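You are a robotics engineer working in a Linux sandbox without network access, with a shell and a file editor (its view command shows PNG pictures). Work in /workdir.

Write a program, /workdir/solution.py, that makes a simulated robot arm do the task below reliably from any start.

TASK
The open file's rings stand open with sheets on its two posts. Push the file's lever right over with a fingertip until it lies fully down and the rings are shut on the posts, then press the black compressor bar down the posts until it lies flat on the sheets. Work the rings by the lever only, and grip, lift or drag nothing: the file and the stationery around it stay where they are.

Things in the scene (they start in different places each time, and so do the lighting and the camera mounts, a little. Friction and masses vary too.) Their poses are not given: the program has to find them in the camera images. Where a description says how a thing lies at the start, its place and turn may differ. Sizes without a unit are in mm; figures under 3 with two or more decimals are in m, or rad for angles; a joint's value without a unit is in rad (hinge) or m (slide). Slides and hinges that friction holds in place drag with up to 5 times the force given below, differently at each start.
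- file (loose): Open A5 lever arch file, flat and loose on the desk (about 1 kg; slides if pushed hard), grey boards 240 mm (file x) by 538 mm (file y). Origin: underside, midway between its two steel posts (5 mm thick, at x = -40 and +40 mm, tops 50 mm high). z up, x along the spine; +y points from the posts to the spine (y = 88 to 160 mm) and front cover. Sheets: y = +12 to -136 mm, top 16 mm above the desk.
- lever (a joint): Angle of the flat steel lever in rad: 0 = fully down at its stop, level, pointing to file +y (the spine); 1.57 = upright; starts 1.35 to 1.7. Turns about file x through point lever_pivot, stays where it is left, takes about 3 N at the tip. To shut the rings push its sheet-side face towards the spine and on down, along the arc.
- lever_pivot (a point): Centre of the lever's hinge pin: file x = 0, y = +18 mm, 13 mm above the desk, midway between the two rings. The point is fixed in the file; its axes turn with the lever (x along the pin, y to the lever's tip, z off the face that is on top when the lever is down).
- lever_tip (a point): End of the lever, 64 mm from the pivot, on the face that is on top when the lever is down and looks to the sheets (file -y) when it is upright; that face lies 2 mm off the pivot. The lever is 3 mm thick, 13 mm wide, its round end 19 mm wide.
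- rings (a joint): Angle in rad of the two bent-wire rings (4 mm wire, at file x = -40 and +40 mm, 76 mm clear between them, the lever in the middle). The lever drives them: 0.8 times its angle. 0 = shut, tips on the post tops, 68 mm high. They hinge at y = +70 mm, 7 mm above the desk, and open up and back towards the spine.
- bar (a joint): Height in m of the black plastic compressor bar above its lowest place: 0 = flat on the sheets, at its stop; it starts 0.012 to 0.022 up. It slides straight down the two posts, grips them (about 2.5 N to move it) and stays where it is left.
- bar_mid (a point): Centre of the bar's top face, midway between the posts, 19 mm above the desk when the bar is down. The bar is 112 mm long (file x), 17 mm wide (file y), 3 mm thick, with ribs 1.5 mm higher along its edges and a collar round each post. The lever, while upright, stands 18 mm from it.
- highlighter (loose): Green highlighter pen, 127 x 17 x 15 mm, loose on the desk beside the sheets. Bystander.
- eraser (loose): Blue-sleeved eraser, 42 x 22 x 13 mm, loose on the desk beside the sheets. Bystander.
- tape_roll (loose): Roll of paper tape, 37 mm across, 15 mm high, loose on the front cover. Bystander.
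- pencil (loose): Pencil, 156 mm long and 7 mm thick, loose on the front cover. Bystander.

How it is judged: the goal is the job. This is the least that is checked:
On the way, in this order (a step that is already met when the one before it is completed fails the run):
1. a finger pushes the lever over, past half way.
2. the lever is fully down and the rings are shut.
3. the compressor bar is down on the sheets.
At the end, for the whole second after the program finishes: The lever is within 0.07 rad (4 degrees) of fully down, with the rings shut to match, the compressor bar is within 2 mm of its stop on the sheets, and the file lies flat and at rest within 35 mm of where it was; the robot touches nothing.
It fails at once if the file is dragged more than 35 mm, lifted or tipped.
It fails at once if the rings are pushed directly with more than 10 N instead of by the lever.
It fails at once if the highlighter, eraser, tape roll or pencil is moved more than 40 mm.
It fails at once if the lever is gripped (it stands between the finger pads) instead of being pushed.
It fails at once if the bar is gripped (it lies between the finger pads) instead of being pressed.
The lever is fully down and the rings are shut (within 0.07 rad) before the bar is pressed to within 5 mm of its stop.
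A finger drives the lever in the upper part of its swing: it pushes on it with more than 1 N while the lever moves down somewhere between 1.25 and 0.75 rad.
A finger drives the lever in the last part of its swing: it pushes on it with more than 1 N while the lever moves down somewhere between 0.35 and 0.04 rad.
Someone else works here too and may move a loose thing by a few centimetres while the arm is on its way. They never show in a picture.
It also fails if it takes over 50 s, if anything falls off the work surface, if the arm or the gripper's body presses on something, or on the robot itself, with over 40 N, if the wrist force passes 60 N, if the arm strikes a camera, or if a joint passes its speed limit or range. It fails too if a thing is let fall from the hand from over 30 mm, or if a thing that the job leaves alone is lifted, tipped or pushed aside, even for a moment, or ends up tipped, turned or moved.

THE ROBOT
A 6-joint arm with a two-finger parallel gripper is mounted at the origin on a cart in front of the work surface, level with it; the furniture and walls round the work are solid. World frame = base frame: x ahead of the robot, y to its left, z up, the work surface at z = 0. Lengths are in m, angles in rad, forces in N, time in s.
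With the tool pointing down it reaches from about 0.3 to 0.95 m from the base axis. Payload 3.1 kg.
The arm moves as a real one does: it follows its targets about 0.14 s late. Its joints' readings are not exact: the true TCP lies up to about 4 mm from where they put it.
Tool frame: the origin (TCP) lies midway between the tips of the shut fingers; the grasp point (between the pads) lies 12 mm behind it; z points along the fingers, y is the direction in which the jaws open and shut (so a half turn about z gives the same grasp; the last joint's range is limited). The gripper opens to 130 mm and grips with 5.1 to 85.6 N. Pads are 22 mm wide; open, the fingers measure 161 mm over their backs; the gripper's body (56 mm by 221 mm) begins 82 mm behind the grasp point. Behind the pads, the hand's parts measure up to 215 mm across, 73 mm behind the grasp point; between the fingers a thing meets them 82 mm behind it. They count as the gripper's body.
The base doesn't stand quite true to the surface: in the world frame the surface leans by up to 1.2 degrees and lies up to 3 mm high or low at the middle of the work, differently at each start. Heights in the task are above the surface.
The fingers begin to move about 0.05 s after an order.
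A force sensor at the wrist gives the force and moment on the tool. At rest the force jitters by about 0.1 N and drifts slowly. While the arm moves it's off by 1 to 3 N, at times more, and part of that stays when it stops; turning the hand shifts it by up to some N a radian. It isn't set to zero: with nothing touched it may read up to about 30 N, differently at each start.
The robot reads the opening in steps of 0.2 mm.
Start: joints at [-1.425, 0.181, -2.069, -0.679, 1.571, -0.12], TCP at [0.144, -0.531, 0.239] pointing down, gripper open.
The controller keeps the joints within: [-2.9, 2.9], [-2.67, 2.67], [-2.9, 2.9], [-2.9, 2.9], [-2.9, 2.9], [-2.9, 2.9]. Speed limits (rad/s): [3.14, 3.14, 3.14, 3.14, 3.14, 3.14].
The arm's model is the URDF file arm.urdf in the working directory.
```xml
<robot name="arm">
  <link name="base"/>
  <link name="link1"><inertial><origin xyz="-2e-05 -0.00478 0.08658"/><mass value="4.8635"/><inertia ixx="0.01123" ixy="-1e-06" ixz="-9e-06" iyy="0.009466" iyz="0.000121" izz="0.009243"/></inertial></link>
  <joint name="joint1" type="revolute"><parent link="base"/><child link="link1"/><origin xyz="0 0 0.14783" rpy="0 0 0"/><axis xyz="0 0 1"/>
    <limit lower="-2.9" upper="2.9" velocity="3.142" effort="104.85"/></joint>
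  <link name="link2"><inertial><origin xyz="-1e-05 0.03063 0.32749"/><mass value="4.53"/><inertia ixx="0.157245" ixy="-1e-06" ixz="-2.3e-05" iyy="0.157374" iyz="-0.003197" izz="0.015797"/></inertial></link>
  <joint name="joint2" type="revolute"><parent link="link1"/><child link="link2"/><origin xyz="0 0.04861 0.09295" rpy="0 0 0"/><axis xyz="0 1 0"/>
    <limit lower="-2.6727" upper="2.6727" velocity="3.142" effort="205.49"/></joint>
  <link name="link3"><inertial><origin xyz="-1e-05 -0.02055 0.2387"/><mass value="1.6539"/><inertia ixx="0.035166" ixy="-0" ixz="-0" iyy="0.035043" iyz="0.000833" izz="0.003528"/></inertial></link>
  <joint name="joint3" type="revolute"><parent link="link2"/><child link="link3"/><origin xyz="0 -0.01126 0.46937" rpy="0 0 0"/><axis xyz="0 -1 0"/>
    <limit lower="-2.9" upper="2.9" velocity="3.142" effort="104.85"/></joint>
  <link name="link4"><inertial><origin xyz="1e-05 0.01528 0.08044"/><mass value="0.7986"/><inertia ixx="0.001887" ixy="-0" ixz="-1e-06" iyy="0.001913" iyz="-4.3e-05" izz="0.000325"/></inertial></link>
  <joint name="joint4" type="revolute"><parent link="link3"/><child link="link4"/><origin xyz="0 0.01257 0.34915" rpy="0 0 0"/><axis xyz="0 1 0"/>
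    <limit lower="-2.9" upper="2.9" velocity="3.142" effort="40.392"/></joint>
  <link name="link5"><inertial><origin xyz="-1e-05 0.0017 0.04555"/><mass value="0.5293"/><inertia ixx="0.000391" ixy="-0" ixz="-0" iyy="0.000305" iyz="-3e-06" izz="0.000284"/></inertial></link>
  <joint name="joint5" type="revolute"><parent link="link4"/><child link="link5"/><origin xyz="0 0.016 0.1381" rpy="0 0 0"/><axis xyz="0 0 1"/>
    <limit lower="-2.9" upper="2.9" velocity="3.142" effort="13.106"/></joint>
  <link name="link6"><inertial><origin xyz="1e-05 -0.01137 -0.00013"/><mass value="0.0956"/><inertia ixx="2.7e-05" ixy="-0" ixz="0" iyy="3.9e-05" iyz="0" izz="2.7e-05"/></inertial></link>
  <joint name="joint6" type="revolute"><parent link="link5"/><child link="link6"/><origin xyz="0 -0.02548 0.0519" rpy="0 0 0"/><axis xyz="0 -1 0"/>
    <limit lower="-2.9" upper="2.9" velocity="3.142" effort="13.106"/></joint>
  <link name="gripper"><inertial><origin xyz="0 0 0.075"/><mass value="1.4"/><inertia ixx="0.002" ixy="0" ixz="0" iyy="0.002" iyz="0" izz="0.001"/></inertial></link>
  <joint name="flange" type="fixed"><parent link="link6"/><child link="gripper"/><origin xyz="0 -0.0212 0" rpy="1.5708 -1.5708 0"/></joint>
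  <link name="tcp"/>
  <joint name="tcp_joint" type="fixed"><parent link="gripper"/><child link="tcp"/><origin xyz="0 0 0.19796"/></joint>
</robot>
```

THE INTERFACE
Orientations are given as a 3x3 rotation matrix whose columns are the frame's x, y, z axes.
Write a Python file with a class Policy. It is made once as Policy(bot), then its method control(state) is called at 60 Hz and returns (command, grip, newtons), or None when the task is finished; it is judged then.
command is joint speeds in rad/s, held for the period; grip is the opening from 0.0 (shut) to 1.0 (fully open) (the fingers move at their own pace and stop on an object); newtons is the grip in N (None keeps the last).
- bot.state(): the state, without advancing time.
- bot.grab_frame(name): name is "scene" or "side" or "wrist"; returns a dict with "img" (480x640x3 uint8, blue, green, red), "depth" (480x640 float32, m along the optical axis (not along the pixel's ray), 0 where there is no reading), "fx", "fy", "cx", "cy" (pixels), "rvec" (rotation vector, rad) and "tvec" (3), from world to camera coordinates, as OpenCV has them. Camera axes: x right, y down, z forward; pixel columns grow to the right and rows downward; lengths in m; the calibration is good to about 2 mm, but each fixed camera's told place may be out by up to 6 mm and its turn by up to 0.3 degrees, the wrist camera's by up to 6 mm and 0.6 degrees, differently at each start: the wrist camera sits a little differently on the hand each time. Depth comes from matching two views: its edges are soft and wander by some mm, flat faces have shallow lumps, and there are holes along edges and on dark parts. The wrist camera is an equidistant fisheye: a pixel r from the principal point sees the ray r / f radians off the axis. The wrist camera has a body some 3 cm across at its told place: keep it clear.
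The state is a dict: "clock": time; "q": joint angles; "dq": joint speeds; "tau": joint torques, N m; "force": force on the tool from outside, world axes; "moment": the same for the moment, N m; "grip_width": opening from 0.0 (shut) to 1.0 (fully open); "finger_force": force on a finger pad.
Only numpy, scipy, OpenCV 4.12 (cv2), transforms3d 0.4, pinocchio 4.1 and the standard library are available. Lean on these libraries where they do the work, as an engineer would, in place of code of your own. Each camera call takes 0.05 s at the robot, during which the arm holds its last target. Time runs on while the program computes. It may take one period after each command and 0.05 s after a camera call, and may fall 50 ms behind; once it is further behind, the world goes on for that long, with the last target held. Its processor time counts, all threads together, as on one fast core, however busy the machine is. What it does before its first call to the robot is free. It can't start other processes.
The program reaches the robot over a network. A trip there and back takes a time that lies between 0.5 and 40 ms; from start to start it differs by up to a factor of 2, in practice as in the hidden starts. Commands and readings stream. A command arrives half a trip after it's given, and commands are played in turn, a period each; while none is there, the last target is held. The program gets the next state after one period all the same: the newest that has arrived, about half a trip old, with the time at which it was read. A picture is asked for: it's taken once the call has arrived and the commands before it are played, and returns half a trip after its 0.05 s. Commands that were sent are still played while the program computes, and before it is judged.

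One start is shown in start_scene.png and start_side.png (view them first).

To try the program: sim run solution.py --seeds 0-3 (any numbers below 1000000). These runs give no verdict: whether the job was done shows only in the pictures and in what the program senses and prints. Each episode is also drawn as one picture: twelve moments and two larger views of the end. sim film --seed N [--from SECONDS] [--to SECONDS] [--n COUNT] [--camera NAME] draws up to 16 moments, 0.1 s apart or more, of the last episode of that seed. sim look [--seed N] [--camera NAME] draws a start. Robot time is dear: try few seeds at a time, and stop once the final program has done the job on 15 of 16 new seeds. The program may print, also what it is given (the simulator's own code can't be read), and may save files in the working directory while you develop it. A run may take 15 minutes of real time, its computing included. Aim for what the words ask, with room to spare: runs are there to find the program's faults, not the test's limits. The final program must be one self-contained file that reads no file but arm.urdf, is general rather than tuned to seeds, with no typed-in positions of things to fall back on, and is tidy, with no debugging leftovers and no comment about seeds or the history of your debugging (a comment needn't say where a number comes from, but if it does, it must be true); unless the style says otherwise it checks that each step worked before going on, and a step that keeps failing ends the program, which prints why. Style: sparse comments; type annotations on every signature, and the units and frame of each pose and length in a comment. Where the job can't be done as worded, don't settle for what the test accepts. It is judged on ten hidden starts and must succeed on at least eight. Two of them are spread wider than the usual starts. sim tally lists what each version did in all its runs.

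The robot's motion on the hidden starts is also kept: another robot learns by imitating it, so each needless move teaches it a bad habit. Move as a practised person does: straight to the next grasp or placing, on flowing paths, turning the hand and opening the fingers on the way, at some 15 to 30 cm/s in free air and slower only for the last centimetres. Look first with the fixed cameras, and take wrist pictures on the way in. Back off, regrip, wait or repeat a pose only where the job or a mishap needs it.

View /workdir/start_scene.png

View /workdir/start_side.png

```bash
cd /workdir; ls -la; sim --help; sim run --help; sim look --help; sim film --help; nproc; python3 -V
```

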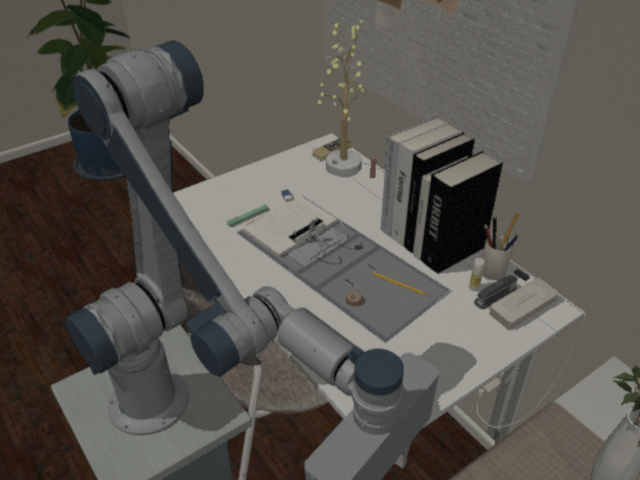

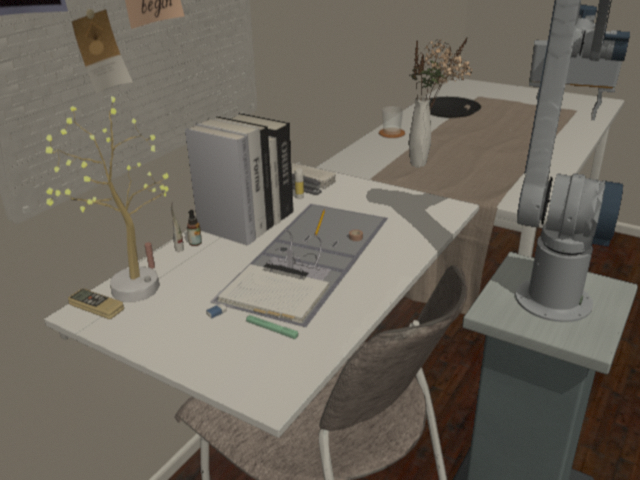

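```text
total 868
drwxr-xr-x  3 agent agent   4096 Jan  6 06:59 .
drwxr-xr-x 23 root  root    4096 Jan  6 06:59 ..
-rw-r--r--  1 agent agent   3044 Jan  1  1970 arm.urdf
drwxr-xr-x  2 agent agent   4096 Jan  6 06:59 pics
-rw-r--r--  1 agent agent 452480 Jan  1  1970 start_scene.png
-rw-r--r--  1 agent agent 417003 Jan  1  1970 start_side.png
usage: sim [-h] {run,look,film,tally} ...

positional arguments:
  {run,look,film,tally}

options:
  -h, --help            show this help message and exit
usage: sim run [-h] [--seeds SEEDS] [--film] program

positional arguments:
  program

options:
  -h, --help     show this help message and exit
  --seeds SEEDS
  --film
usage: sim look [-h] [--seed SEED] [--camera CAMERA]

options:
  -h, --help       show this help message and exit
  --seed SEED
  --camera CAMERA
usage: sim film [-h] [--seed SEED] [--from START] [--to STOP] [--n N]
                [--camera CAMERA]

options:
  -h, --help       show this help message and exit
  --seed SEED
  --from START
  --to STOP
  --n N
  --camera CAMERA
4
Python 3.13.15
```

```bash
cd /workdir; for s in 1 2 3; do sim look --seed $s; done; sim look --seed 1 --camera wrist; ls -la pics; sim tally
```

```text
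picture: /workdir/pics/look_1.png
picture: /workdir/pics/look_2.png
picture: /workdir/pics/look_3.png
picture: /workdir/pics/look_4.png
total 1832
drwxr-xr-x 2 agent agent   4096 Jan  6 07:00 .
drwxr-xr-x 3 agent agent   4096 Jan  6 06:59 ..
-rw-r--r-- 1 agent agent 457782 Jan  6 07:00 look_1.png
-rw-r--r-- 1 agent agent 466021 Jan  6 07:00 look_2.png
-rw-r--r-- 1 agent agent 465816 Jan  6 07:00 look_3.png
-rw-r--r-- 1 agent agent 472711 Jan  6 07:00 look_4.png
no runs yet
```

View /workdir/pics/look_1.png

View /workdir/pics/look_2.png

View /workdir/pics/look_3.png

View /workdir/pics/look_4.png

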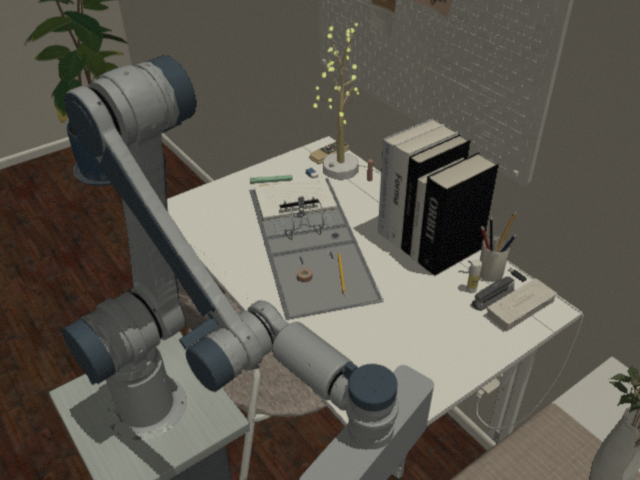

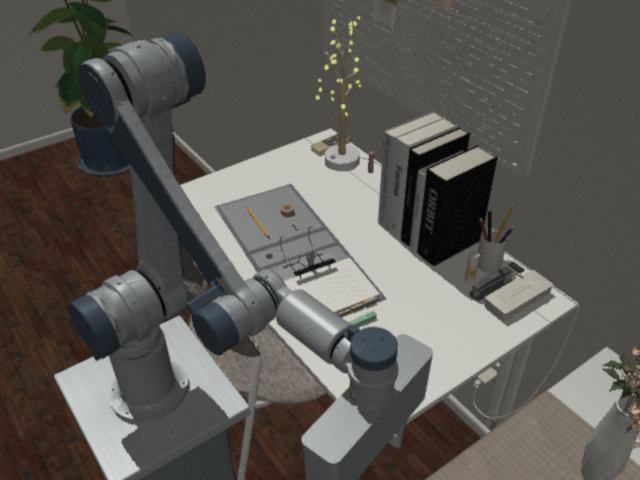

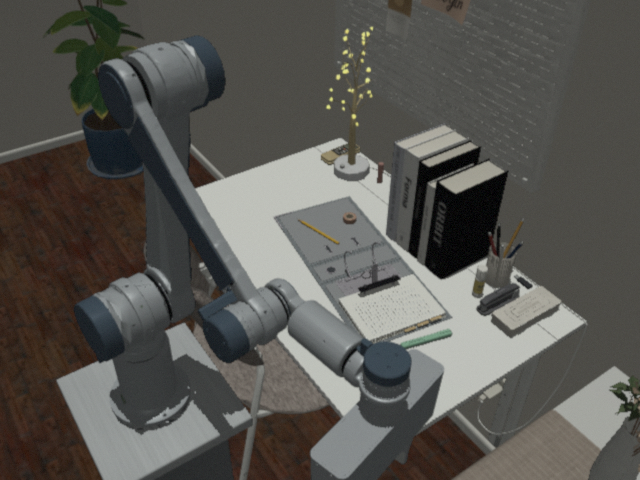

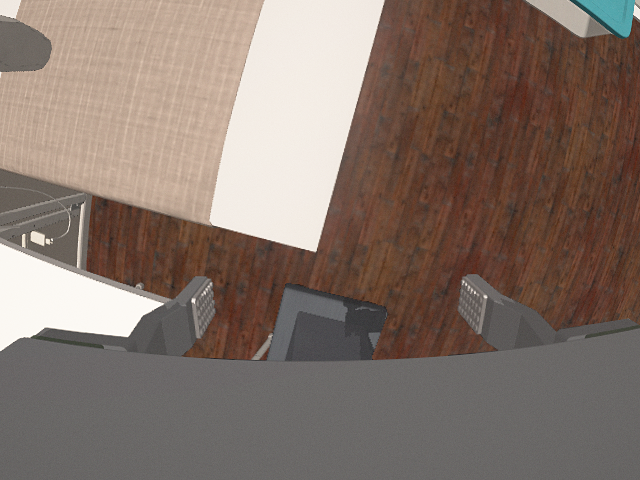

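```bash
cd /workdir; mkdir -p data; cat > probe0.py <<'E'
import pickle, time, os, numpy as np
class Policy:
    def __init__(s, bot):
        s.bot=bot
    def control(s, st):
        d={n:s.bot.grab_frame(n) for n in ("scene","side","wrist")}
        d['scene2']=s.bot.grab_frame('scene'); d['side2']=s.bot.grab_frame('side')
        d['state']=st
        h=int(abs(d['scene']['tvec'][0])*1e6)
        pickle.dump(d,open(f'/workdir/data/start_{h}.pkl','wb'))
        print(h, st, {k:v for k,v in d['wrist'].items() if k not in('img','depth')})
        return None
E
sim run probe0.py --seeds 0-7; ls data
```

```text
seed 0: ran (1.68 s)
  peaks (forces smoothed over 0.04 s; joint_speed as a share of its limit): {'wrist_N': 0.31, 'joint_speed': 0.0}
  printed:
    359464 {'clock': 0.0, 'q': array([-1.42513731,  0.18483146, -2.07346514, -0.67691308,  1.57042391,
           -0.12010188]), 'dq': array([ 1.35510050e-03,  1.53173502e-03, -5.89443612e-03,  1.51588214e-03,
           -3.02244631e-03,  5.28105322e-05]), 'tau': array([-1.93619548e+00, -2.16407982e+01,  1.47606130e+01, -4.40094166e+00,
           -2.55415933e-03,  6.78168458e-03]), 'force': array([  4.92745467,   9.45447989, -15.83522703]), 'moment': array([ 0.3243387 , -0.01588112,  0.09286623]), 'finger_force': 0.0, 'grip_width': 1.0003604847369227} {'fx': 371.64829954431775, 'fy': 371.64829954431775, 'cx': 315.2870318036097, 'cy': 239.4991167097853, 'rvec': array([-0.40896019,  3.05626316,  0.39561364]), 'tvec': array([0.01579736, 0.49721522, 0.55688004])}
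seed 1: ran (1.66 s)
  peaks (forces smoothed over 0.04 s; joint_speed as a share of its limit): {'wrist_N': 0.04, 'joint_speed': 0.0}
  printed:
    379680 {'clock': 0.0, 'q': array([-1.42660713,  0.18481233, -2.06938879, -0.67682744,  1.56802744,
           -0.12011981]), 'dq': array([-7.68177515e-04,  5.55277058e-04, -2.06549853e-03, -6.27677505e-05,
            3.56774153e-03,  2.60201992e-03]), 'tau': array([ 3.72440929e-01, -2.18512438e+01,  1.85534895e+01, -4.45742891e+00,
            1.40775319e-01,  1.56967087e-02]), 'force': array([ 1.4034839 , -9.02470209, -4.08363692]), 'moment': array([ 0.03586828, -0.00015838,  0.03298124]), 'finger_force': 0.0, 'grip_width': 1.0003604847369227} {'fx': 371.64829954431775, 'fy': 371.64829954431775, 'cx': 315.2870318036097, 'cy': 239.4991167097853, 'rvec': array([-0.40608008,  3.05528549,  0.38915798]), 'tvec': array([0.0142725 , 0.49984722, 0.55740331])}
seed 2: ran (1.64 s)
  peaks (forces smoothed over 0.04 s; joint_speed as a share of its limit): {'wrist_N': 0.02, 'joint_speed': 0.0}
  printed:
    374371 {'clock': 0.0, 'q': array([-1.42512202,  0.18481012, -2.0693815 , -0.67682351,  1.57327769,
           -0.12005949]), 'dq': array([-0.00127914, -0.00142657,  0.00237858,  0.00031401,  0.00242017,
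           -0.00262507]), 'tau': array([-2.02722378e+00, -2.16217905e+01,  1.86720724e+01, -4.47287255e+00,
           -3.19665850e-03, -1.21318620e-02]), 'force': array([ -0.36855688,  -3.42954239, -13.59241646]), 'moment': array([ 0.06088776, -0.20695498,  0.05253157]), 'finger_force': 0.0, 'grip_width': 1.0003604847369227} {'fx': 371.64829954431775, 'fy': 371.64829954431775, 'cx': 315.2870318036097, 'cy': 239.4991167097853, 'rvec': array([-0.40986001,  3.05982945,  0.38982913]), 'tvec': array([0.01683059, 0.50023942, 0.55713458])}
seed 3: ran (1.65 s)
  peaks (forces smoothed over 0.04 s; joint_speed as a share of its limit): {'wrist_N': 0.3, 'joint_speed': 0.0}
  printed:
    373626 {'clock': 0.0, 'q': array([-1.42357585,  0.18482136, -2.07350643, -0.67680439,  1.57357488,
           -0.11999536]), 'dq': array([-0.00209022,  0.00427697, -0.00293439,  0.00358814, -0.00111856,
           -0.00160205]), 'tau': array([-4.43320495e-01, -2.18131377e+01,  1.47240153e+01, -4.38563943e+00,
           -1.11366549e-01, -2.38156893e-03]), 'force': array([ 4.46605439e+00, -1.52099792e-03,  4.49177303e-01]), 'moment': array([-0.01432493, -0.05570012,  0.04482023]), 'finger_force': 0.0, 'grip_width': 1.0003604847369227} {'fx': 371.64829954431775, 'fy': 371.64829954431775, 'cx': 315.2870318036097, 'cy': 239.4991167097853, 'rvec': array([-0.41217709,  3.05874689,  0.39606908]), 'tvec': array([0.01735331, 0.49740841, 0.55674322])}
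seed 4: ran (1.67 s)
  peaks (forces smoothed over 0.04 s; joint_speed as a share of its limit): {'wrist_N': 0.02, 'joint_speed': 0.0}
  printed:
    376951 {'clock': 0.0, 'q': array([-1.42659767,  0.18081405, -2.06938217, -0.67676741,  1.56809247,
           -0.12014468]), 'dq': array([-0.00045448,  0.00063895, -0.00049628, -0.00151822, -0.00179334,
            0.00049108]), 'tau': array([ 2.87166432e-01, -2.64846797e+01,  1.85464542e+01, -4.47986693e+00,
            7.84505606e-02, -9.22872072e-03]), 'force': array([-11.13364378,  -0.94614753,  -3.35916558]), 'moment': array([-0.05081938,  0.30576856,  0.10403474]), 'finger_force': 0.0, 'grip_width': 1.0003604847369227} {'fx': 371.64829954431775, 'fy': 371.64829954431775, 'cx': 315.2870318036097, 'cy': 239.4991167097853, 'rvec': array([-0.40614898,  3.05615586,  0.3830575 ]), 'tvec': array([0.01417593, 0.50075543, 0.55764812])}
seed 5: ran (1.71 s)
  peaks (forces smoothed over 0.04 s; joint_speed as a share of its limit): {'wrist_N': 0.02, 'joint_speed': 0.0}
  printed:
    370000 {'clock': 0.0, 'q': array([-1.4251295 ,  0.18080072, -2.07347735, -0.67681866,  1.57199182,
           -0.12009118]), 'dq': array([ 6.99566362e-04,  3.22765151e-03, -1.48985566e-03, -3.88919545e-03,
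            1.07399163e-03, -2.57096884e-05]), 'tau': array([-1.97192443e+00, -2.59808750e+01,  1.48526001e+01, -4.42668349e+00,
           -1.95157067e-02,  7.88794588e-03]), 'force': array([  2.15680096, -11.11792349,  -2.17631439]), 'moment': array([-0.76604885, -0.08078358, -0.36061644]), 'finger_force': 0.0, 'grip_width': 1.0003604847369227} {'fx': 371.64829954431775, 'fy': 371.64829954431775, 'cx': 315.2870318036097, 'cy': 239.4991167097853, 'rvec': array([-0.40945335,  3.05856067,  0.38988397]), 'tvec': array([0.01644273, 0.49817741, 0.55706659])}
seed 6: ran (1.69 s)
  peaks (forces smoothed over 0.04 s; joint_speed as a share of its limit): {'wrist_N': 0.3, 'joint_speed': 0.0}
  printed:
    367944 {'clock': 0.0, 'q': array([-1.4266124 ,  0.18482471, -2.07347969, -0.67691984,  1.57067581,
           -0.12010341]), 'dq': array([-0.00233352,  0.00564365, -0.00284245,  0.00072831, -0.00113944,
            0.00082953]), 'tau': array([ 2.74385438e-01, -2.17947429e+01,  1.47158820e+01, -4.37273249e+00,
            3.07626488e-01,  7.58525949e-03]), 'force': array([-4.92858202, 12.58665694,  1.39979358]), 'moment': array([ 0.39320912,  0.18069638, -0.33531638]), 'finger_force': 0.0, 'grip_width': 1.0003604847369227} {'fx': 371.64829954431775, 'fy': 371.64829954431775, 'cx': 315.2870318036097, 'cy': 239.4991167097853, 'rvec': array([-0.40689062,  3.0569701 ,  0.39577652]), 'tvec': array([0.01590294, 0.49721137, 0.55686599])}
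seed 7: ran (1.67 s)
  peaks (forces smoothed over 0.04 s; joint_speed as a share of its limit): {'wrist_N': 0.3, 'joint_speed': 0.0}
  printed:
    373608 {'clock': 0.0, 'q': array([-1.42360083,  0.18483878, -2.07347647, -0.67685871,  1.57356419,
           -0.12007508]), 'dq': array([-0.00151946,  0.00299409, -0.00281983,  0.00309275,  0.00239339,
           -0.00176041]), 'tau': array([ -0.30827621, -21.59851741,  14.77306445,  -4.36414113,
             0.08390425,  -0.02342875]), 'force': array([ 2.64627573, -8.83883797,  0.9768234 ]), 'moment': array([-0.19744956, -0.07588898, -0.09001815]), 'finger_force': 0.0, 'grip_width': 1.0003604847369227} {'fx': 371.64829954431775, 'fy': 371.64829954431775, 'cx': 315.2870318036097, 'cy': 239.4991167097853, 'rvec': array([-0.41226259,  3.05873541,  0.39603936]), 'tvec': array([0.01730327, 0.49742245, 0.55673536])}
8 run
start_359464.pkl
start_367944.pkl
start_370000.pkl
start_373608.pkl
start_373626.pkl
start_374371.pkl
start_376951.pkl
start_379680.pkl
```

```bash
cd /workdir; i=0; for h in 359464 379680 374371 373626 376951 370000 367944 373608; do mv data/start_$h.pkl data/s$i.pkl; i=$((i+1)); done
cat > common.py <<'E'
import pickle, numpy as np, cv2, pinocchio as pin
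np.set_printoptions(precision=4,suppress=True,linewidth=160)
def cam(f):
    R=cv2.Rodrigues(np.asarray(f['rvec'],float))[0]; return R, -R.T@f['tvec']
def cloud(f,fish=False):
    v,u=np.mgrid[:480,:640]; x=(u-f['cx'])/f['fx']; y=(v-f['cy'])/f['fy']
    if fish:
        r=np.hypot(x,y); k=np.tan(r)/np.maximum(r,1e-9); x=x*k;y=y*k
    d=f['depth']; R,c=cam(f)
    return np.stack([x*d,y*d,d],-1)@R+c
def proj(f,P,fish=False):
    R,c=cam(f); p=(P-c)@R.T
    if fish:
        r=np.hypot(p[...,0],p[...,1]); k=np.arctan2(r,p[...,2])/np.maximum(r,1e-9)
    else: k=1/p[...,2]
    return np.stack([p[...,0]*k*f['fx']+f['cx'],p[...,1]*k*f['fy']+f['cy']],-1)
m=pin.buildModelFromUrdf('/workdir/arm.urdf'); dat=m.createData(); fid=m.getFrameId('tcp')
def fk(q):
    pin.framesForwardKinematics(m,dat,np.asarray(q)); return dat.oMf[fid].homogeneous.copy()
E
cat > a1.py <<'E'
from common import *
rows=[]
for s in range(8):
    d=pickle.load(open(f'data/s{s}.pkl','rb'))
    T=fk(d['state']['q']); R,c=cam(d['wrist'])
    if s<2:
        print(T); print('cam in tool',T[:3,:3].T@(c-T[:3,3]), '\n',T[:3,:3].T@R.T)
        for n in('scene','side'): print(n,cam(d[n])[1],d[n]['fx'])
    X,Y=np.meshgrid(np.arange(.25,1.05,.002),np.arange(.5,-.5,-.002),indexing='ij'); X=X[::-1]
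    P=np.stack([X,Y,0*X],-1)
    row=[]
    for n in('scene','side'):
        uv=proj(d[n],P).astype(np.float32); row.append(cv2.remap(d[n]['img'],uv[...,0],uv[...,1],1))
        z=cloud(d[n])[...,2].astype(np.float32); z[d[n]['depth']==0]=-1
        zz=cv2.remap(z,uv[...,0],uv[...,1],0)
        row.append(cv2.applyColorMap(np.clip((zz+.02)/.07*255,0,255).astype(np.uint8),cv2.COLORMAP_JET))
    rows.append(np.hstack(row))
cv2.imwrite('pics/o1.png',np.vstack(rows[:4]));cv2.imwrite('pics/o2.png',np.vstack(rows[4:]))
E
python3 a1.py
```

View /workdir/pics/o1.png

View /workdir/pics/o2.png

```text
[[ 0.2626 -0.9649 -0.0019  0.144 ]
 [-0.9648 -0.2626  0.0104 -0.5282]
 [-0.0106 -0.0009 -0.9999  0.2339]
 [ 0.      0.      0.      1.    ]]
cam in tool [ 0.0732 -0.0153 -0.1789] 
 [[ 0.0001 -0.9697 -0.2442]
 [ 1.      0.0002 -0.0003]
 [ 0.0003 -0.2442  0.9697]]
scene [-0.1981 -0.9141  1.1133] 656.5632624253916
side [-0.2117  1.2602  0.8554] 641.1888097736368
[[ 0.2612 -0.9653 -0.0037  0.1429]
 [-0.9653 -0.2613  0.0061 -0.5303]
 [-0.0069  0.002  -1.      0.2358]
 [ 0.      0.      0.      1.    ]]
cam in tool [ 0.0732 -0.0153 -0.1789] 
 [[ 0.0002 -0.9697 -0.2442]
 [ 1.      0.0002 -0.0003]
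 [ 0.0003 -0.2442  0.9697]]
scene [-0.1635 -0.882   1.1374] 656.5632624253916
side [-0.18    1.2756  0.8737] 641.1888097736368
```

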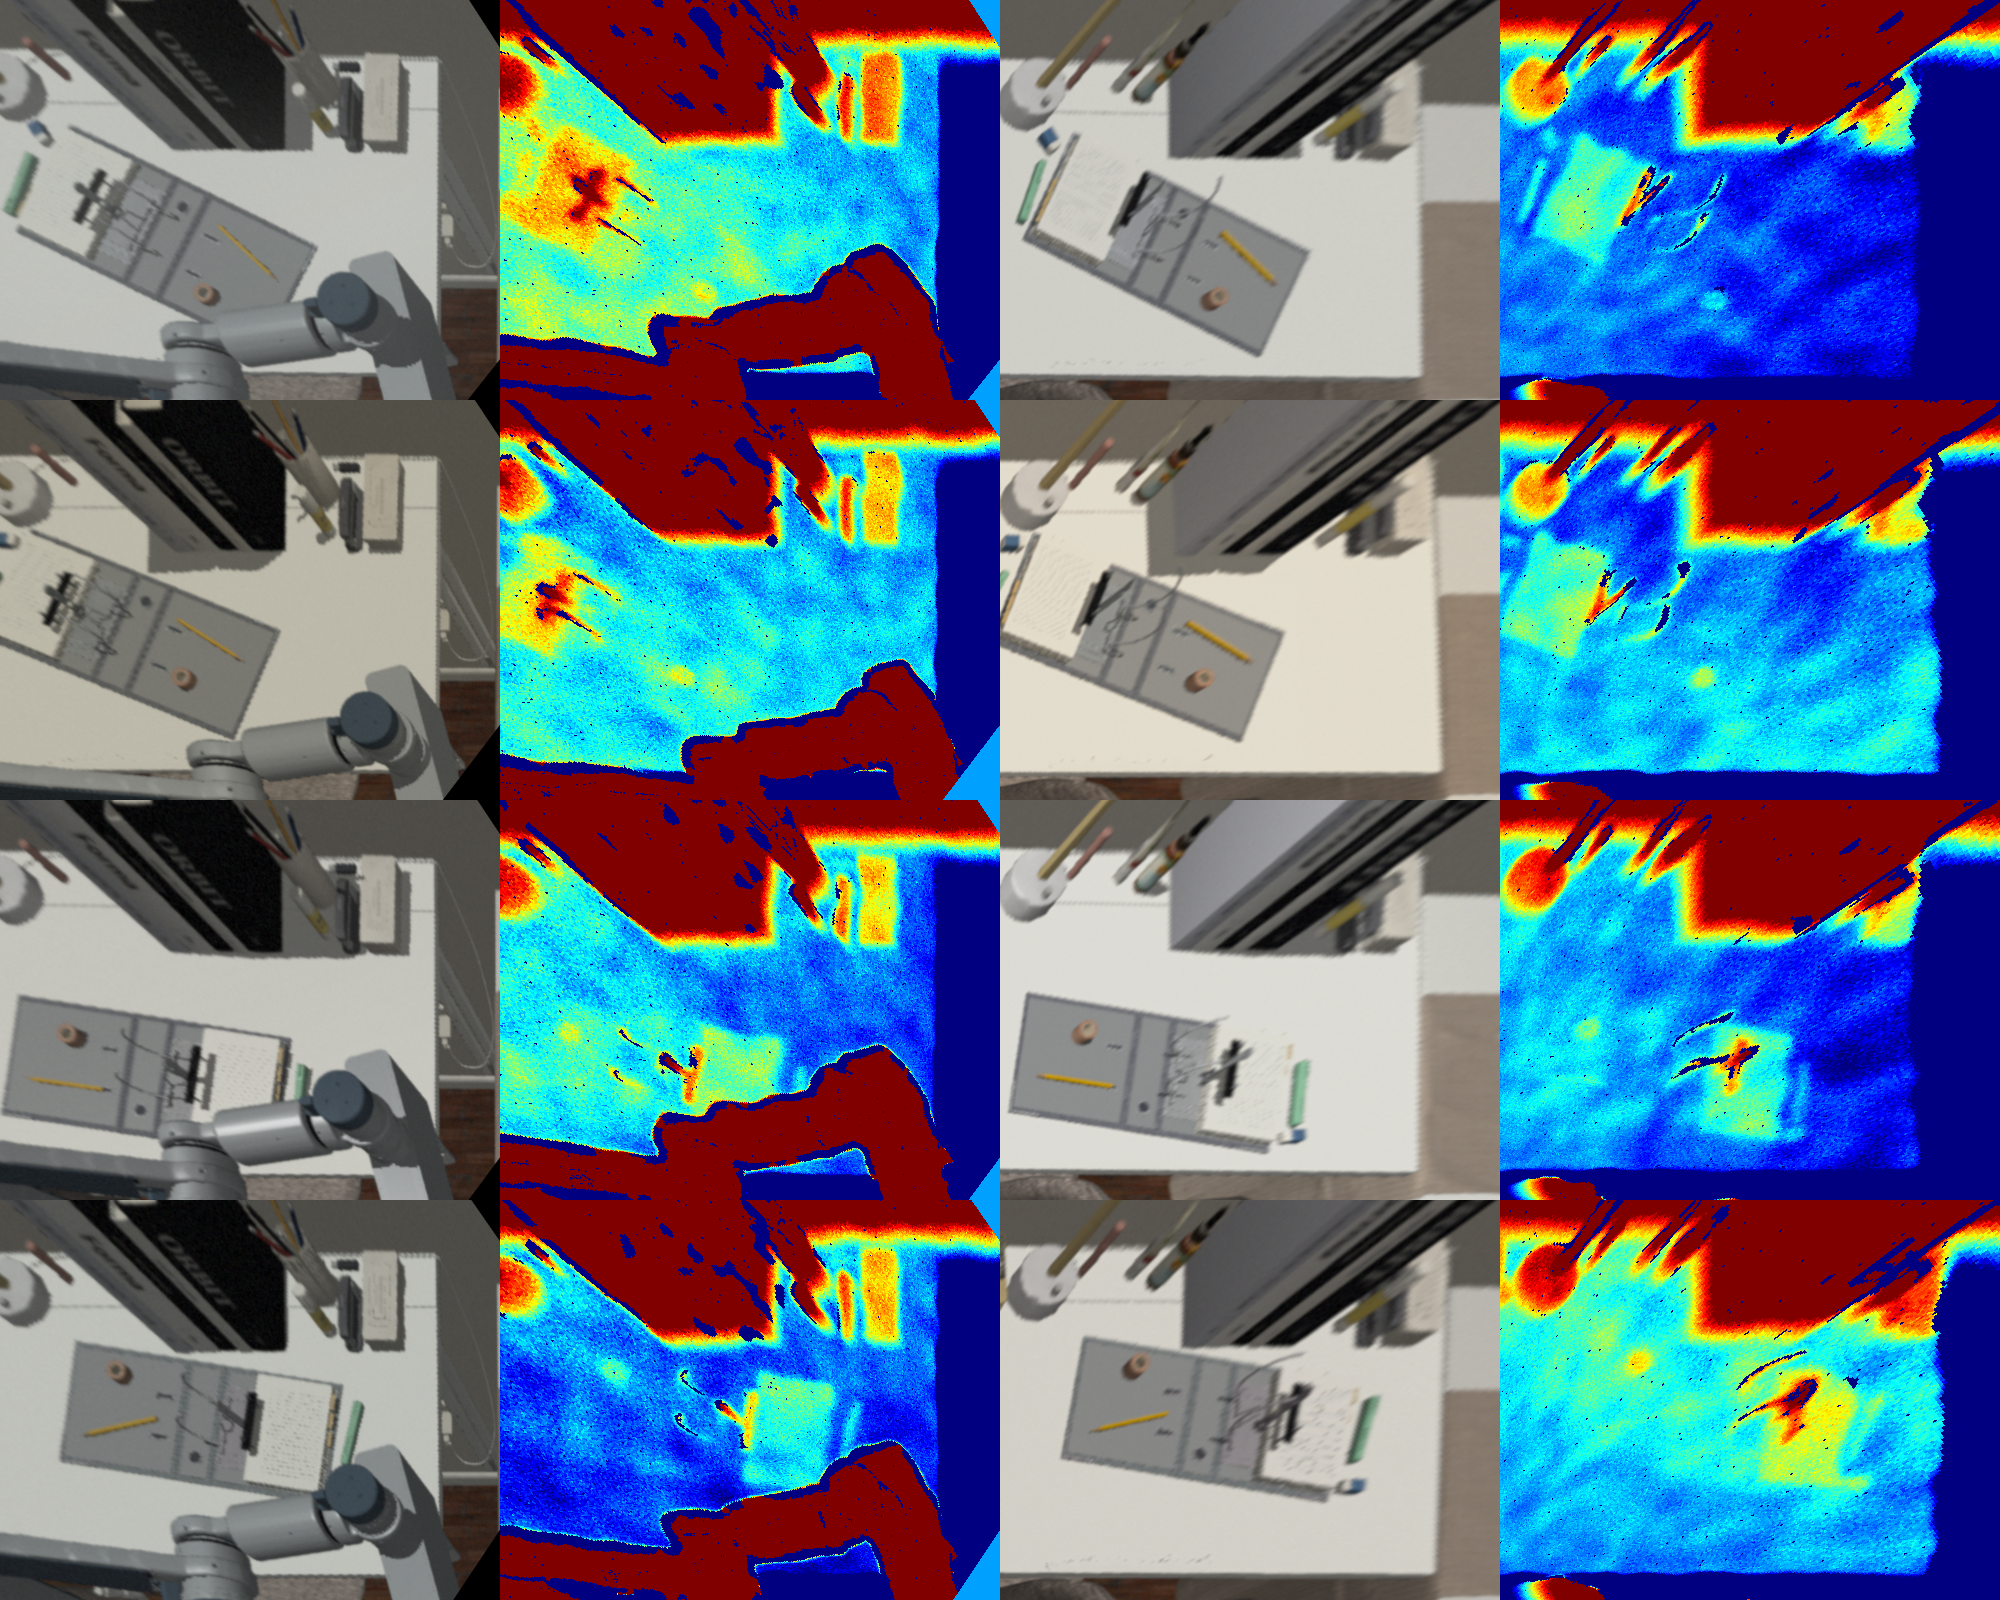

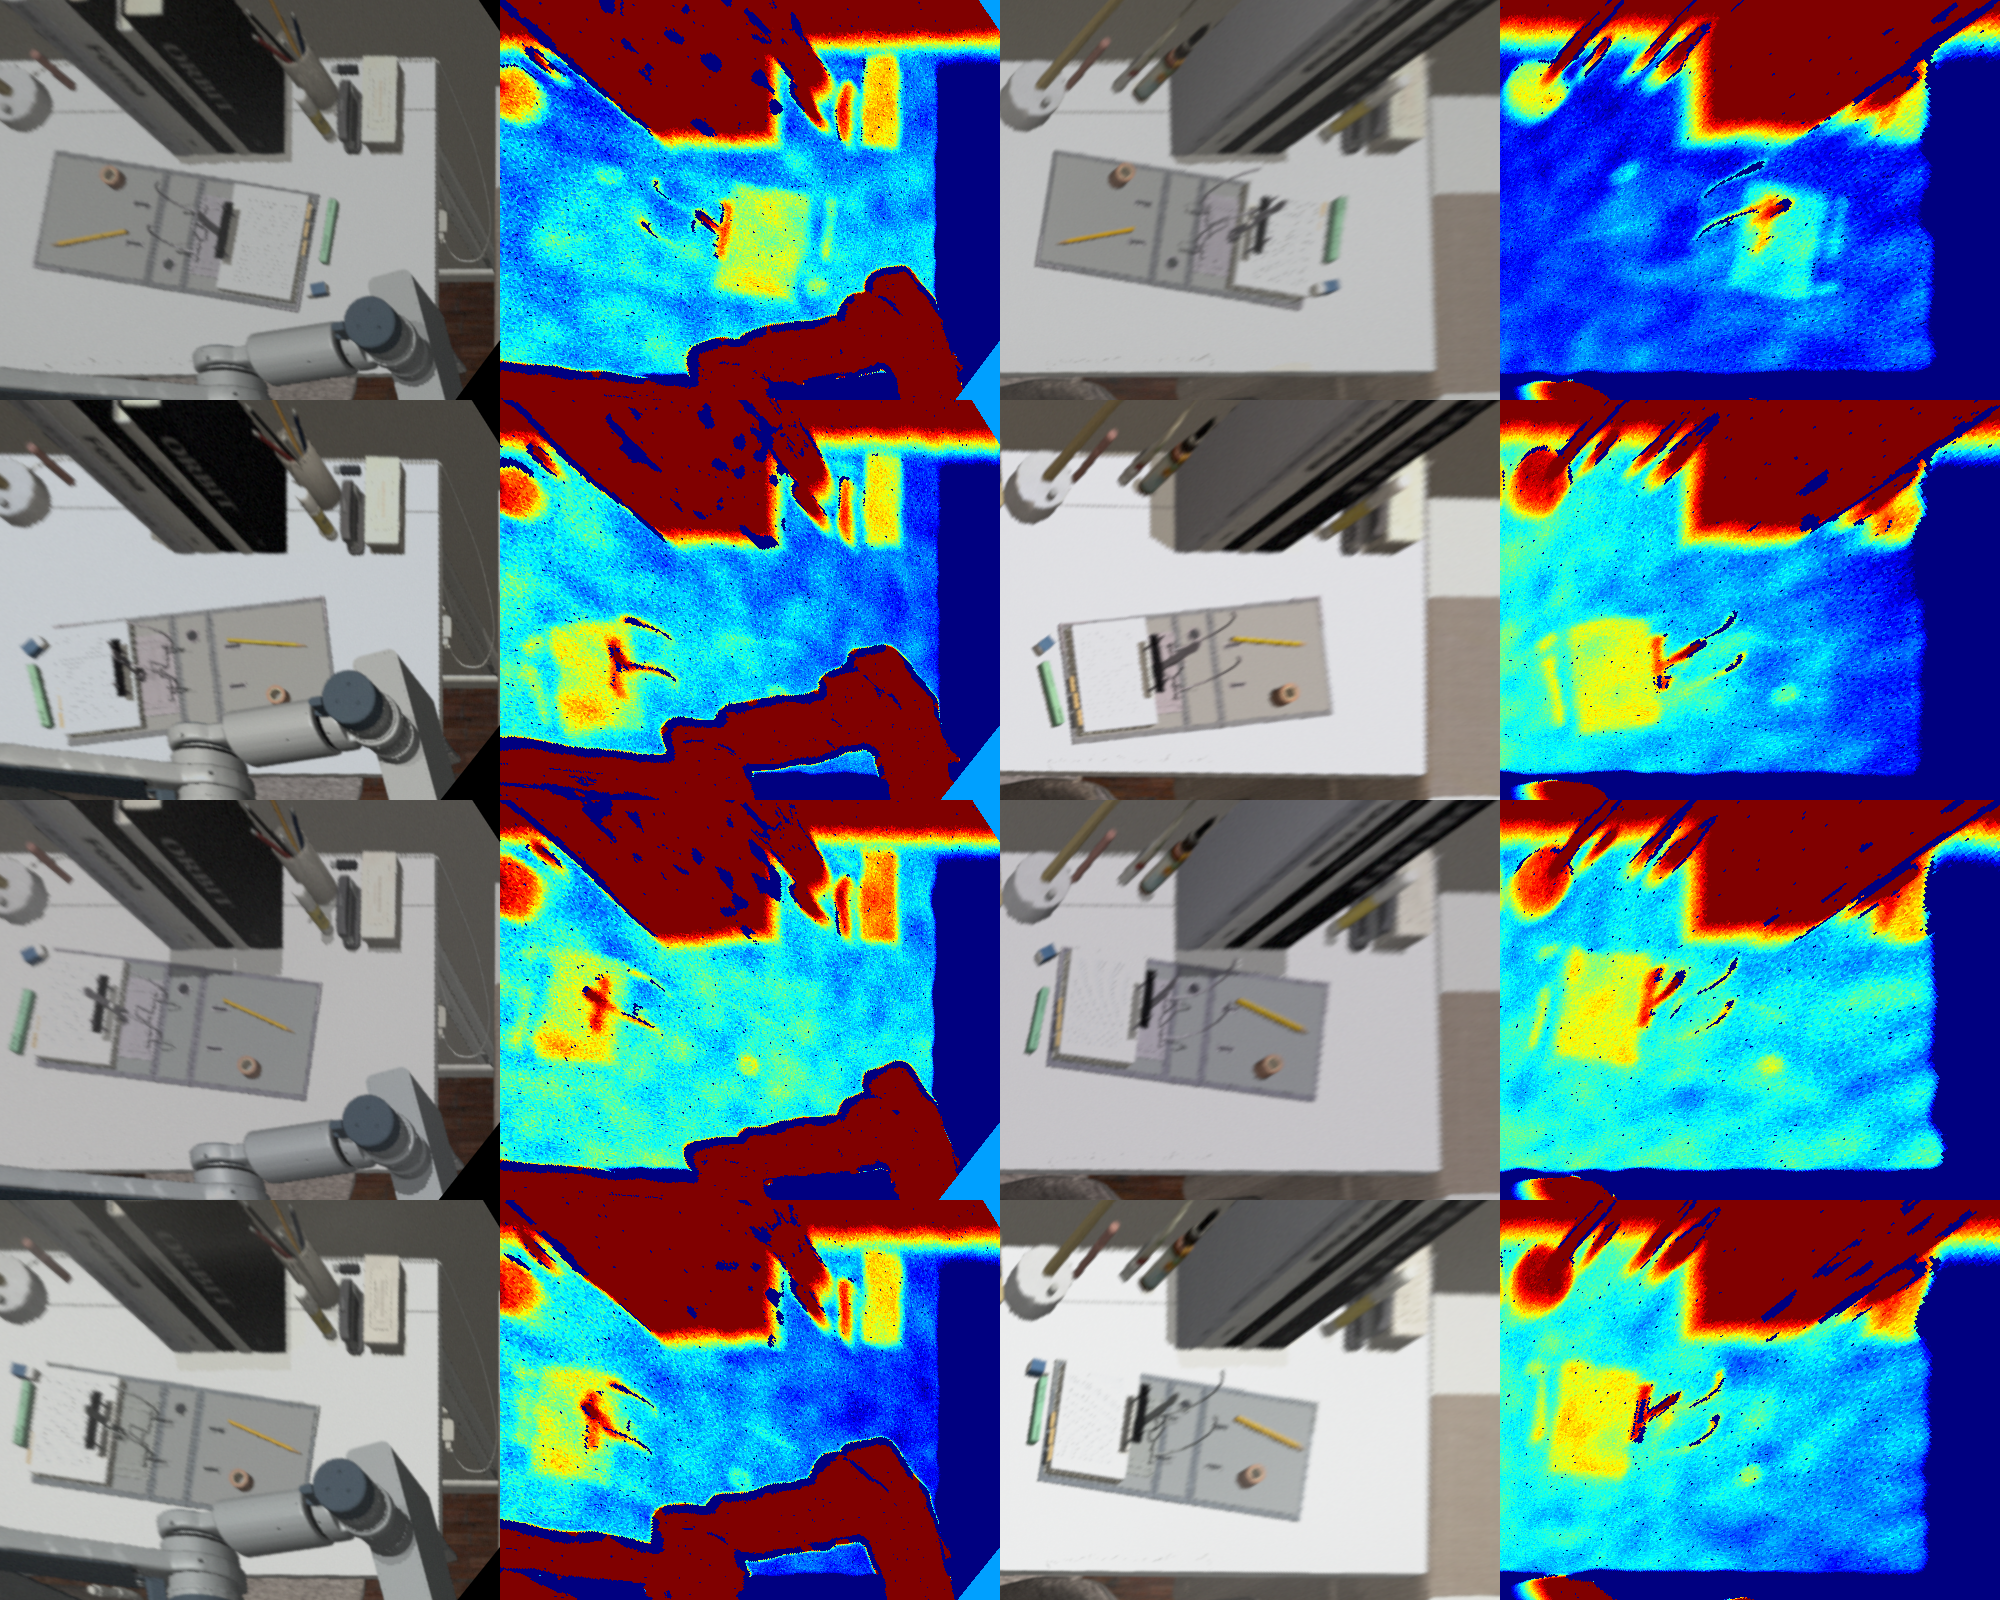

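```bash
cd /workdir; cat > coarse.py <<'E'
from common import *
import time
CELL=0.006
GX,GY=np.meshgrid(np.arange(.1,1.1,CELL),np.arange(-.75,.75,CELL),indexing='ij')
def plane(f):
    P=cloud(f)[::4,::4]; ok=f['depth'][::4,::4]>0
    P=P[ok&(abs(P[...,2])<.04)&(P[...,0]>.3)&(P[...,0]<.95)&(abs(P[...,1])<.5)]
    A=np.c_[P[:,:2],np.ones(len(P))]; c=np.array([0,0,np.median(P[:,2])])
    for t in(.02,.012,.008,.006,.006):
        k=abs(A@c-P[:,2])<t; c=np.linalg.lstsq(A[k],P[k,2],rcond=None)[0]
    return c
def feats(f):
    c=plane(f); Z=c[0]*GX+c[1]*GY+c[2]
    uv=proj(f,np.stack([GX,GY,Z+.004],-1)).astype(np.float32)
    g=cv2.remap(f['img'],uv[...,0],uv[...,1],1).astype(np.float32).mean(-1)
    P=cloud(f); h=(P[...,2]-c[0]*P[...,0]-c[1]*P[...,1]-c[2]).astype(np.float32); h[f['depth']==0]=1
    h=cv2.remap(h,uv[...,0],uv[...,1],0,borderValue=1)
    ok=(h>-.02)&(h<.035)
    white=np.percentile(g[ok],70)
    b=np.clip((g/white-.87)/.12,-1,1)*ok
    r=np.clip((h-.008)/.008,-1,1)*ok
    return b.astype(np.float32),r.astype(np.float32)
def templ(yaw):
    a=np.arange(-55,56)*CELL; X,Y=np.meshgrid(a,a,indexing='ij')
    x=X*np.cos(yaw)+Y*np.sin(yaw); y=-X*np.sin(yaw)+Y*np.cos(yaw)+.124
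    box=lambda hx,y0,y1:(abs(x)<hx)&(y>y0)&(y<y1)
    boards=box(.12,-.145,.393); sheets=box(.105,-.136,.012); rim=box(.15,-.175,.423)&~boards
    grey=box(.12,.02,.393)
    b=(rim&(y>.02))/(rim&(y>.02)).sum()*1.0+sheets/sheets.sum()*.5-grey/grey.sum()*1.5
    ring=box(.135,-.166,.042)&~sheets
    r=sheets/sheets.sum()-ring/ring.sum()
    return b.astype(np.float32),r.astype(np.float32)
YAWS=np.radians(np.arange(0,360,4)); TT=[templ(y) for y in YAWS]
def find(fs):
    F=[feats(f) for f in fs]; b=sum(f[0] for f in F)/len(F); r=sum(f[1] for f in F)/len(F)
    best=[]
    for yaw,(tb,tr) in zip(YAWS,TT):
        s=cv2.filter2D(b,-1,tb,borderType=0)+.5*cv2.filter2D(r,-1,tr,borderType=0)
        i=np.unravel_index(s.argmax(),s.shape); best.append((s[i],GX[i]+.124*np.sin(yaw),GY[i]-.124*np.cos(yaw),yaw))
    best=np.array(best); k=best[:,0].argmax()
    far=abs((YAWS-YAWS[k]+np.pi)%(2*np.pi)-np.pi)>.5
    return best[k],best[far,0].max()
if __name__=='__main__':
  for s in range(8):
    d=pickle.load(open(f'data/s{s}.pkl','rb')); t=time.process_time()
    print(s,*find([d['scene'],d['side']]),time.process_time()-t,plane(d['scene']),plane(d['side']))
    print('   ',find([d['scene']])[0],find([d['side']])[0])
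E
OMP_NUM_THREADS=1 python3 coarse.py
```

```text
0 [2.8291 0.6202 0.2655 2.6529] 2.1760616302490234 0.7843730959999999 [-0.0038  0.0223  0.0106] [ 0.0008  0.0141 -0.0081]
    [2.598  0.6184 0.2753 2.7227] [3.1052 0.6202 0.2655 2.6529]
1 [2.893  0.6244 0.3413 2.7227] 2.2672791481018066 0.6871055419999998 [-0.0091  0.0063  0.0101] [-0.0164  0.0004  0.0098]
    [2.8452 0.6244 0.3413 2.7227] [2.9407 0.6244 0.3413 2.7227]
2 [2.7573 0.4787 0.0812 6.1436] 2.3795809745788574 0.5264399070000003 [ 0.0044  0.0197 -0.0029] [ 0.0034  0.0207 -0.0078]
    [2.7125 0.4787 0.0872 6.1436] [2.9019 0.4847 0.0812 6.1436]
3 [ 2.7966  0.5867 -0.0208  6.1436] 2.3236582279205322 0.5593129440000002 [ 0.0245  0.0043 -0.0209] [ 0.0267 -0.002  -0.0095]
    [ 2.9369  0.5867 -0.0148  6.1436] [ 2.7087  0.5807 -0.0208  6.1436]
4 [2.7667 0.5687 0.0212 6.1436] 2.333104372024536 0.6199857969999991 [-0.0145 -0.0018  0.0106] [-0.0081 -0.0013 -0.0024]
    [3.0794 0.5687 0.0272 6.1436] [2.7084 0.5747 0.0152 6.1436]
5 [2.7223 0.4994 0.2317 3.2114] 2.1897900104522705 0.7335503980000002 [-0.0062  0.0166  0.0049] [ 0.0002  0.0197 -0.    ]
    [2.4714 0.4967 0.2308 3.2812] [3.0025 0.4994 0.2257 3.2114]
6 [2.6592 0.6093 0.2548 3.002 ] 2.0584332942962646 0.5956005910000002 [-0.0079  0.0066  0.0116] [-0.0068  0.0051  0.0094]
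    [2.6502 0.6093 0.2548 3.002 ] [2.6682 0.6093 0.2548 3.002 ]
7 [2.7409 0.5733 0.2668 3.002 ] 2.254671573638916 0.6883700829999988 [ 0.0052  0.0205 -0.0045] [ 0.0102  0.0122 -0.0025]
    [2.5077 0.5793 0.2788 3.002 ] [3.0697 0.5733 0.2668 3.002 ]
```

```bash
cd /workdir; cat > probelib.py <<'E'
from scipy.spatial.transform import Rotation as Rot
DT=1/60
def ik(q,T):
    q=q.copy()
    for _ in range(5):
        M=fk(q); e=np.r_[T[:3,3]-M[:3,3],pin.log3(T[:3,:3]@M[:3,:3].T)]
        if abs(e).max()<1e-6: break
        J=pin.computeFrameJacobian(m,dat,q,fid,pin.LOCAL_WORLD_ALIGNED); q+=np.linalg.solve(J,e)
    return q
class Base:
    def __init__(s,bot):
        s.bot=bot; s.gen=None; s.grip=1.; s.log=[]; s.frames=[]
    def control(s,st):
        s.st=st
        if s.gen is None: s.q=st['q'].copy(); s.gen=s.run()
        try: q=next(s.gen)
        except StopIteration:
            pickle.dump(dict(frames=s.frames,log=s.log,extra=getattr(s,'extra',None)),open(f'/workdir/data/{s.tag}_{s.h}.pkl','wb')); print('saved',s.h); return None
        v=(q-s.q)/DT; s.q=q
        s.log.append(np.r_[st['clock'],st['q'],q,st['force'],st['moment'],st['grip_width']])
        return v,s.grip,40.
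    def snap(s,n='wrist'):
        f=s.bot.grab_frame(n); f['name']=n; f['st']=s.bot.state(); s.frames.append(f); return f
    def move(s,p,R=None,v=.25):
        T0=fk(s.q); R=T0[:3,:3] if R is None else R; w=pin.log3(R@T0[:3,:3].T)
        n=int(max(np.linalg.norm(p-T0[:3,3])/v*1.5,np.linalg.norm(w)/1.,.3)/DT)
        for i in range(1,n+1):
            u=i/n; u=u*u*(3-2*u); T=np.eye(4); T[:3,3]=T0[:3,3]*(1-u)+p*u; T[:3,:3]=pin.exp3(w*u)@T0[:3,:3]
            yield ik(s.q,T)
    def wait(s,t):
        for _ in range(int(t/DT)): yield s.q
E
cat > p1body.py <<'E'
class Policy(Base):
    tag='hover'
    def run(s):
        a,b=s.snap('scene'),s.snap('side'); s.h=int(abs(a['tvec'][0])*1e6); s.snap()
        (sc,x,y,yaw),_=find([a,b]); s.extra=(x,y,yaw)
        ex=np.array([np.cos(yaw),np.sin(yaw),0]); ey=np.array([-ex[1],ex[0],0]); o=np.array([x,y,0])
        tx=ex*np.sign(ex[0]); R=np.c_[tx,np.cross([0,0,-1],tx),[0,0,-1]]
        s.grip=0.
        yield from s.move(o+[0,0,.22]-tx*.03,R,.35); s.snap(); yield from s.wait(.4); s.snap()
        yield from s.move(o+[0,0,.15]-ey*.03); yield from s.wait(.4); s.snap()
        yield from s.move(o+[0,0,.10]-ey*.02); yield from s.wait(.4); s.snap(); s.snap('side'); s.snap('scene')
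E
(cat common.py; sed -e '/^from common/d' -e '/^if __name__/,$d' coarse.py; cat probelib.py p1body.py) > probe1.py; sim run probe1.py --seeds 0-4
```

```text
seed 0: ran (8.54 s, 0.6 s of it while the program computed)
  peaks (forces smoothed over 0.04 s; joint_speed as a share of its limit): {'wrist_N': 2.86, 'joint_speed': 0.29}
  printed:
    saved 359464
seed 1: ran (8.83 s, 0.62 s of it while the program computed)
  peaks (forces smoothed over 0.04 s; joint_speed as a share of its limit): {'wrist_N': 2.74, 'joint_speed': 0.31}
  printed:
    saved 379680
seed 2: ran (7.25 s, 0.42 s of it while the program computed)
  peaks (forces smoothed over 0.04 s; joint_speed as a share of its limit): {'wrist_N': 2.88, 'joint_speed': 0.3}
  printed:
    saved 374371
seed 3: ran (7.21 s, 0.5 s of it while the program computed)
  peaks (forces smoothed over 0.04 s; joint_speed as a share of its limit): {'wrist_N': 2.96, 'joint_speed': 0.25}
  printed:
    saved 373626
seed 4: ran (7.36 s, 0.45 s of it while the program computed)
  peaks (forces smoothed over 0.04 s; joint_speed as a share of its limit): {'wrist_N': 2.89, 'joint_speed': 0.26}
  printed:
    saved 376951
seed 0 drawn, picture: /workdir/pics/film_13_0.png
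seed 1 drawn, picture: /workdir/pics/film_13_1.png
seed 2 drawn, picture: /workdir/pics/film_13_2.png
seed 3 drawn, picture: /workdir/pics/film_13_3.png
seed 4 drawn, picture: /workdir/pics/film_13_4.png
5 run
```

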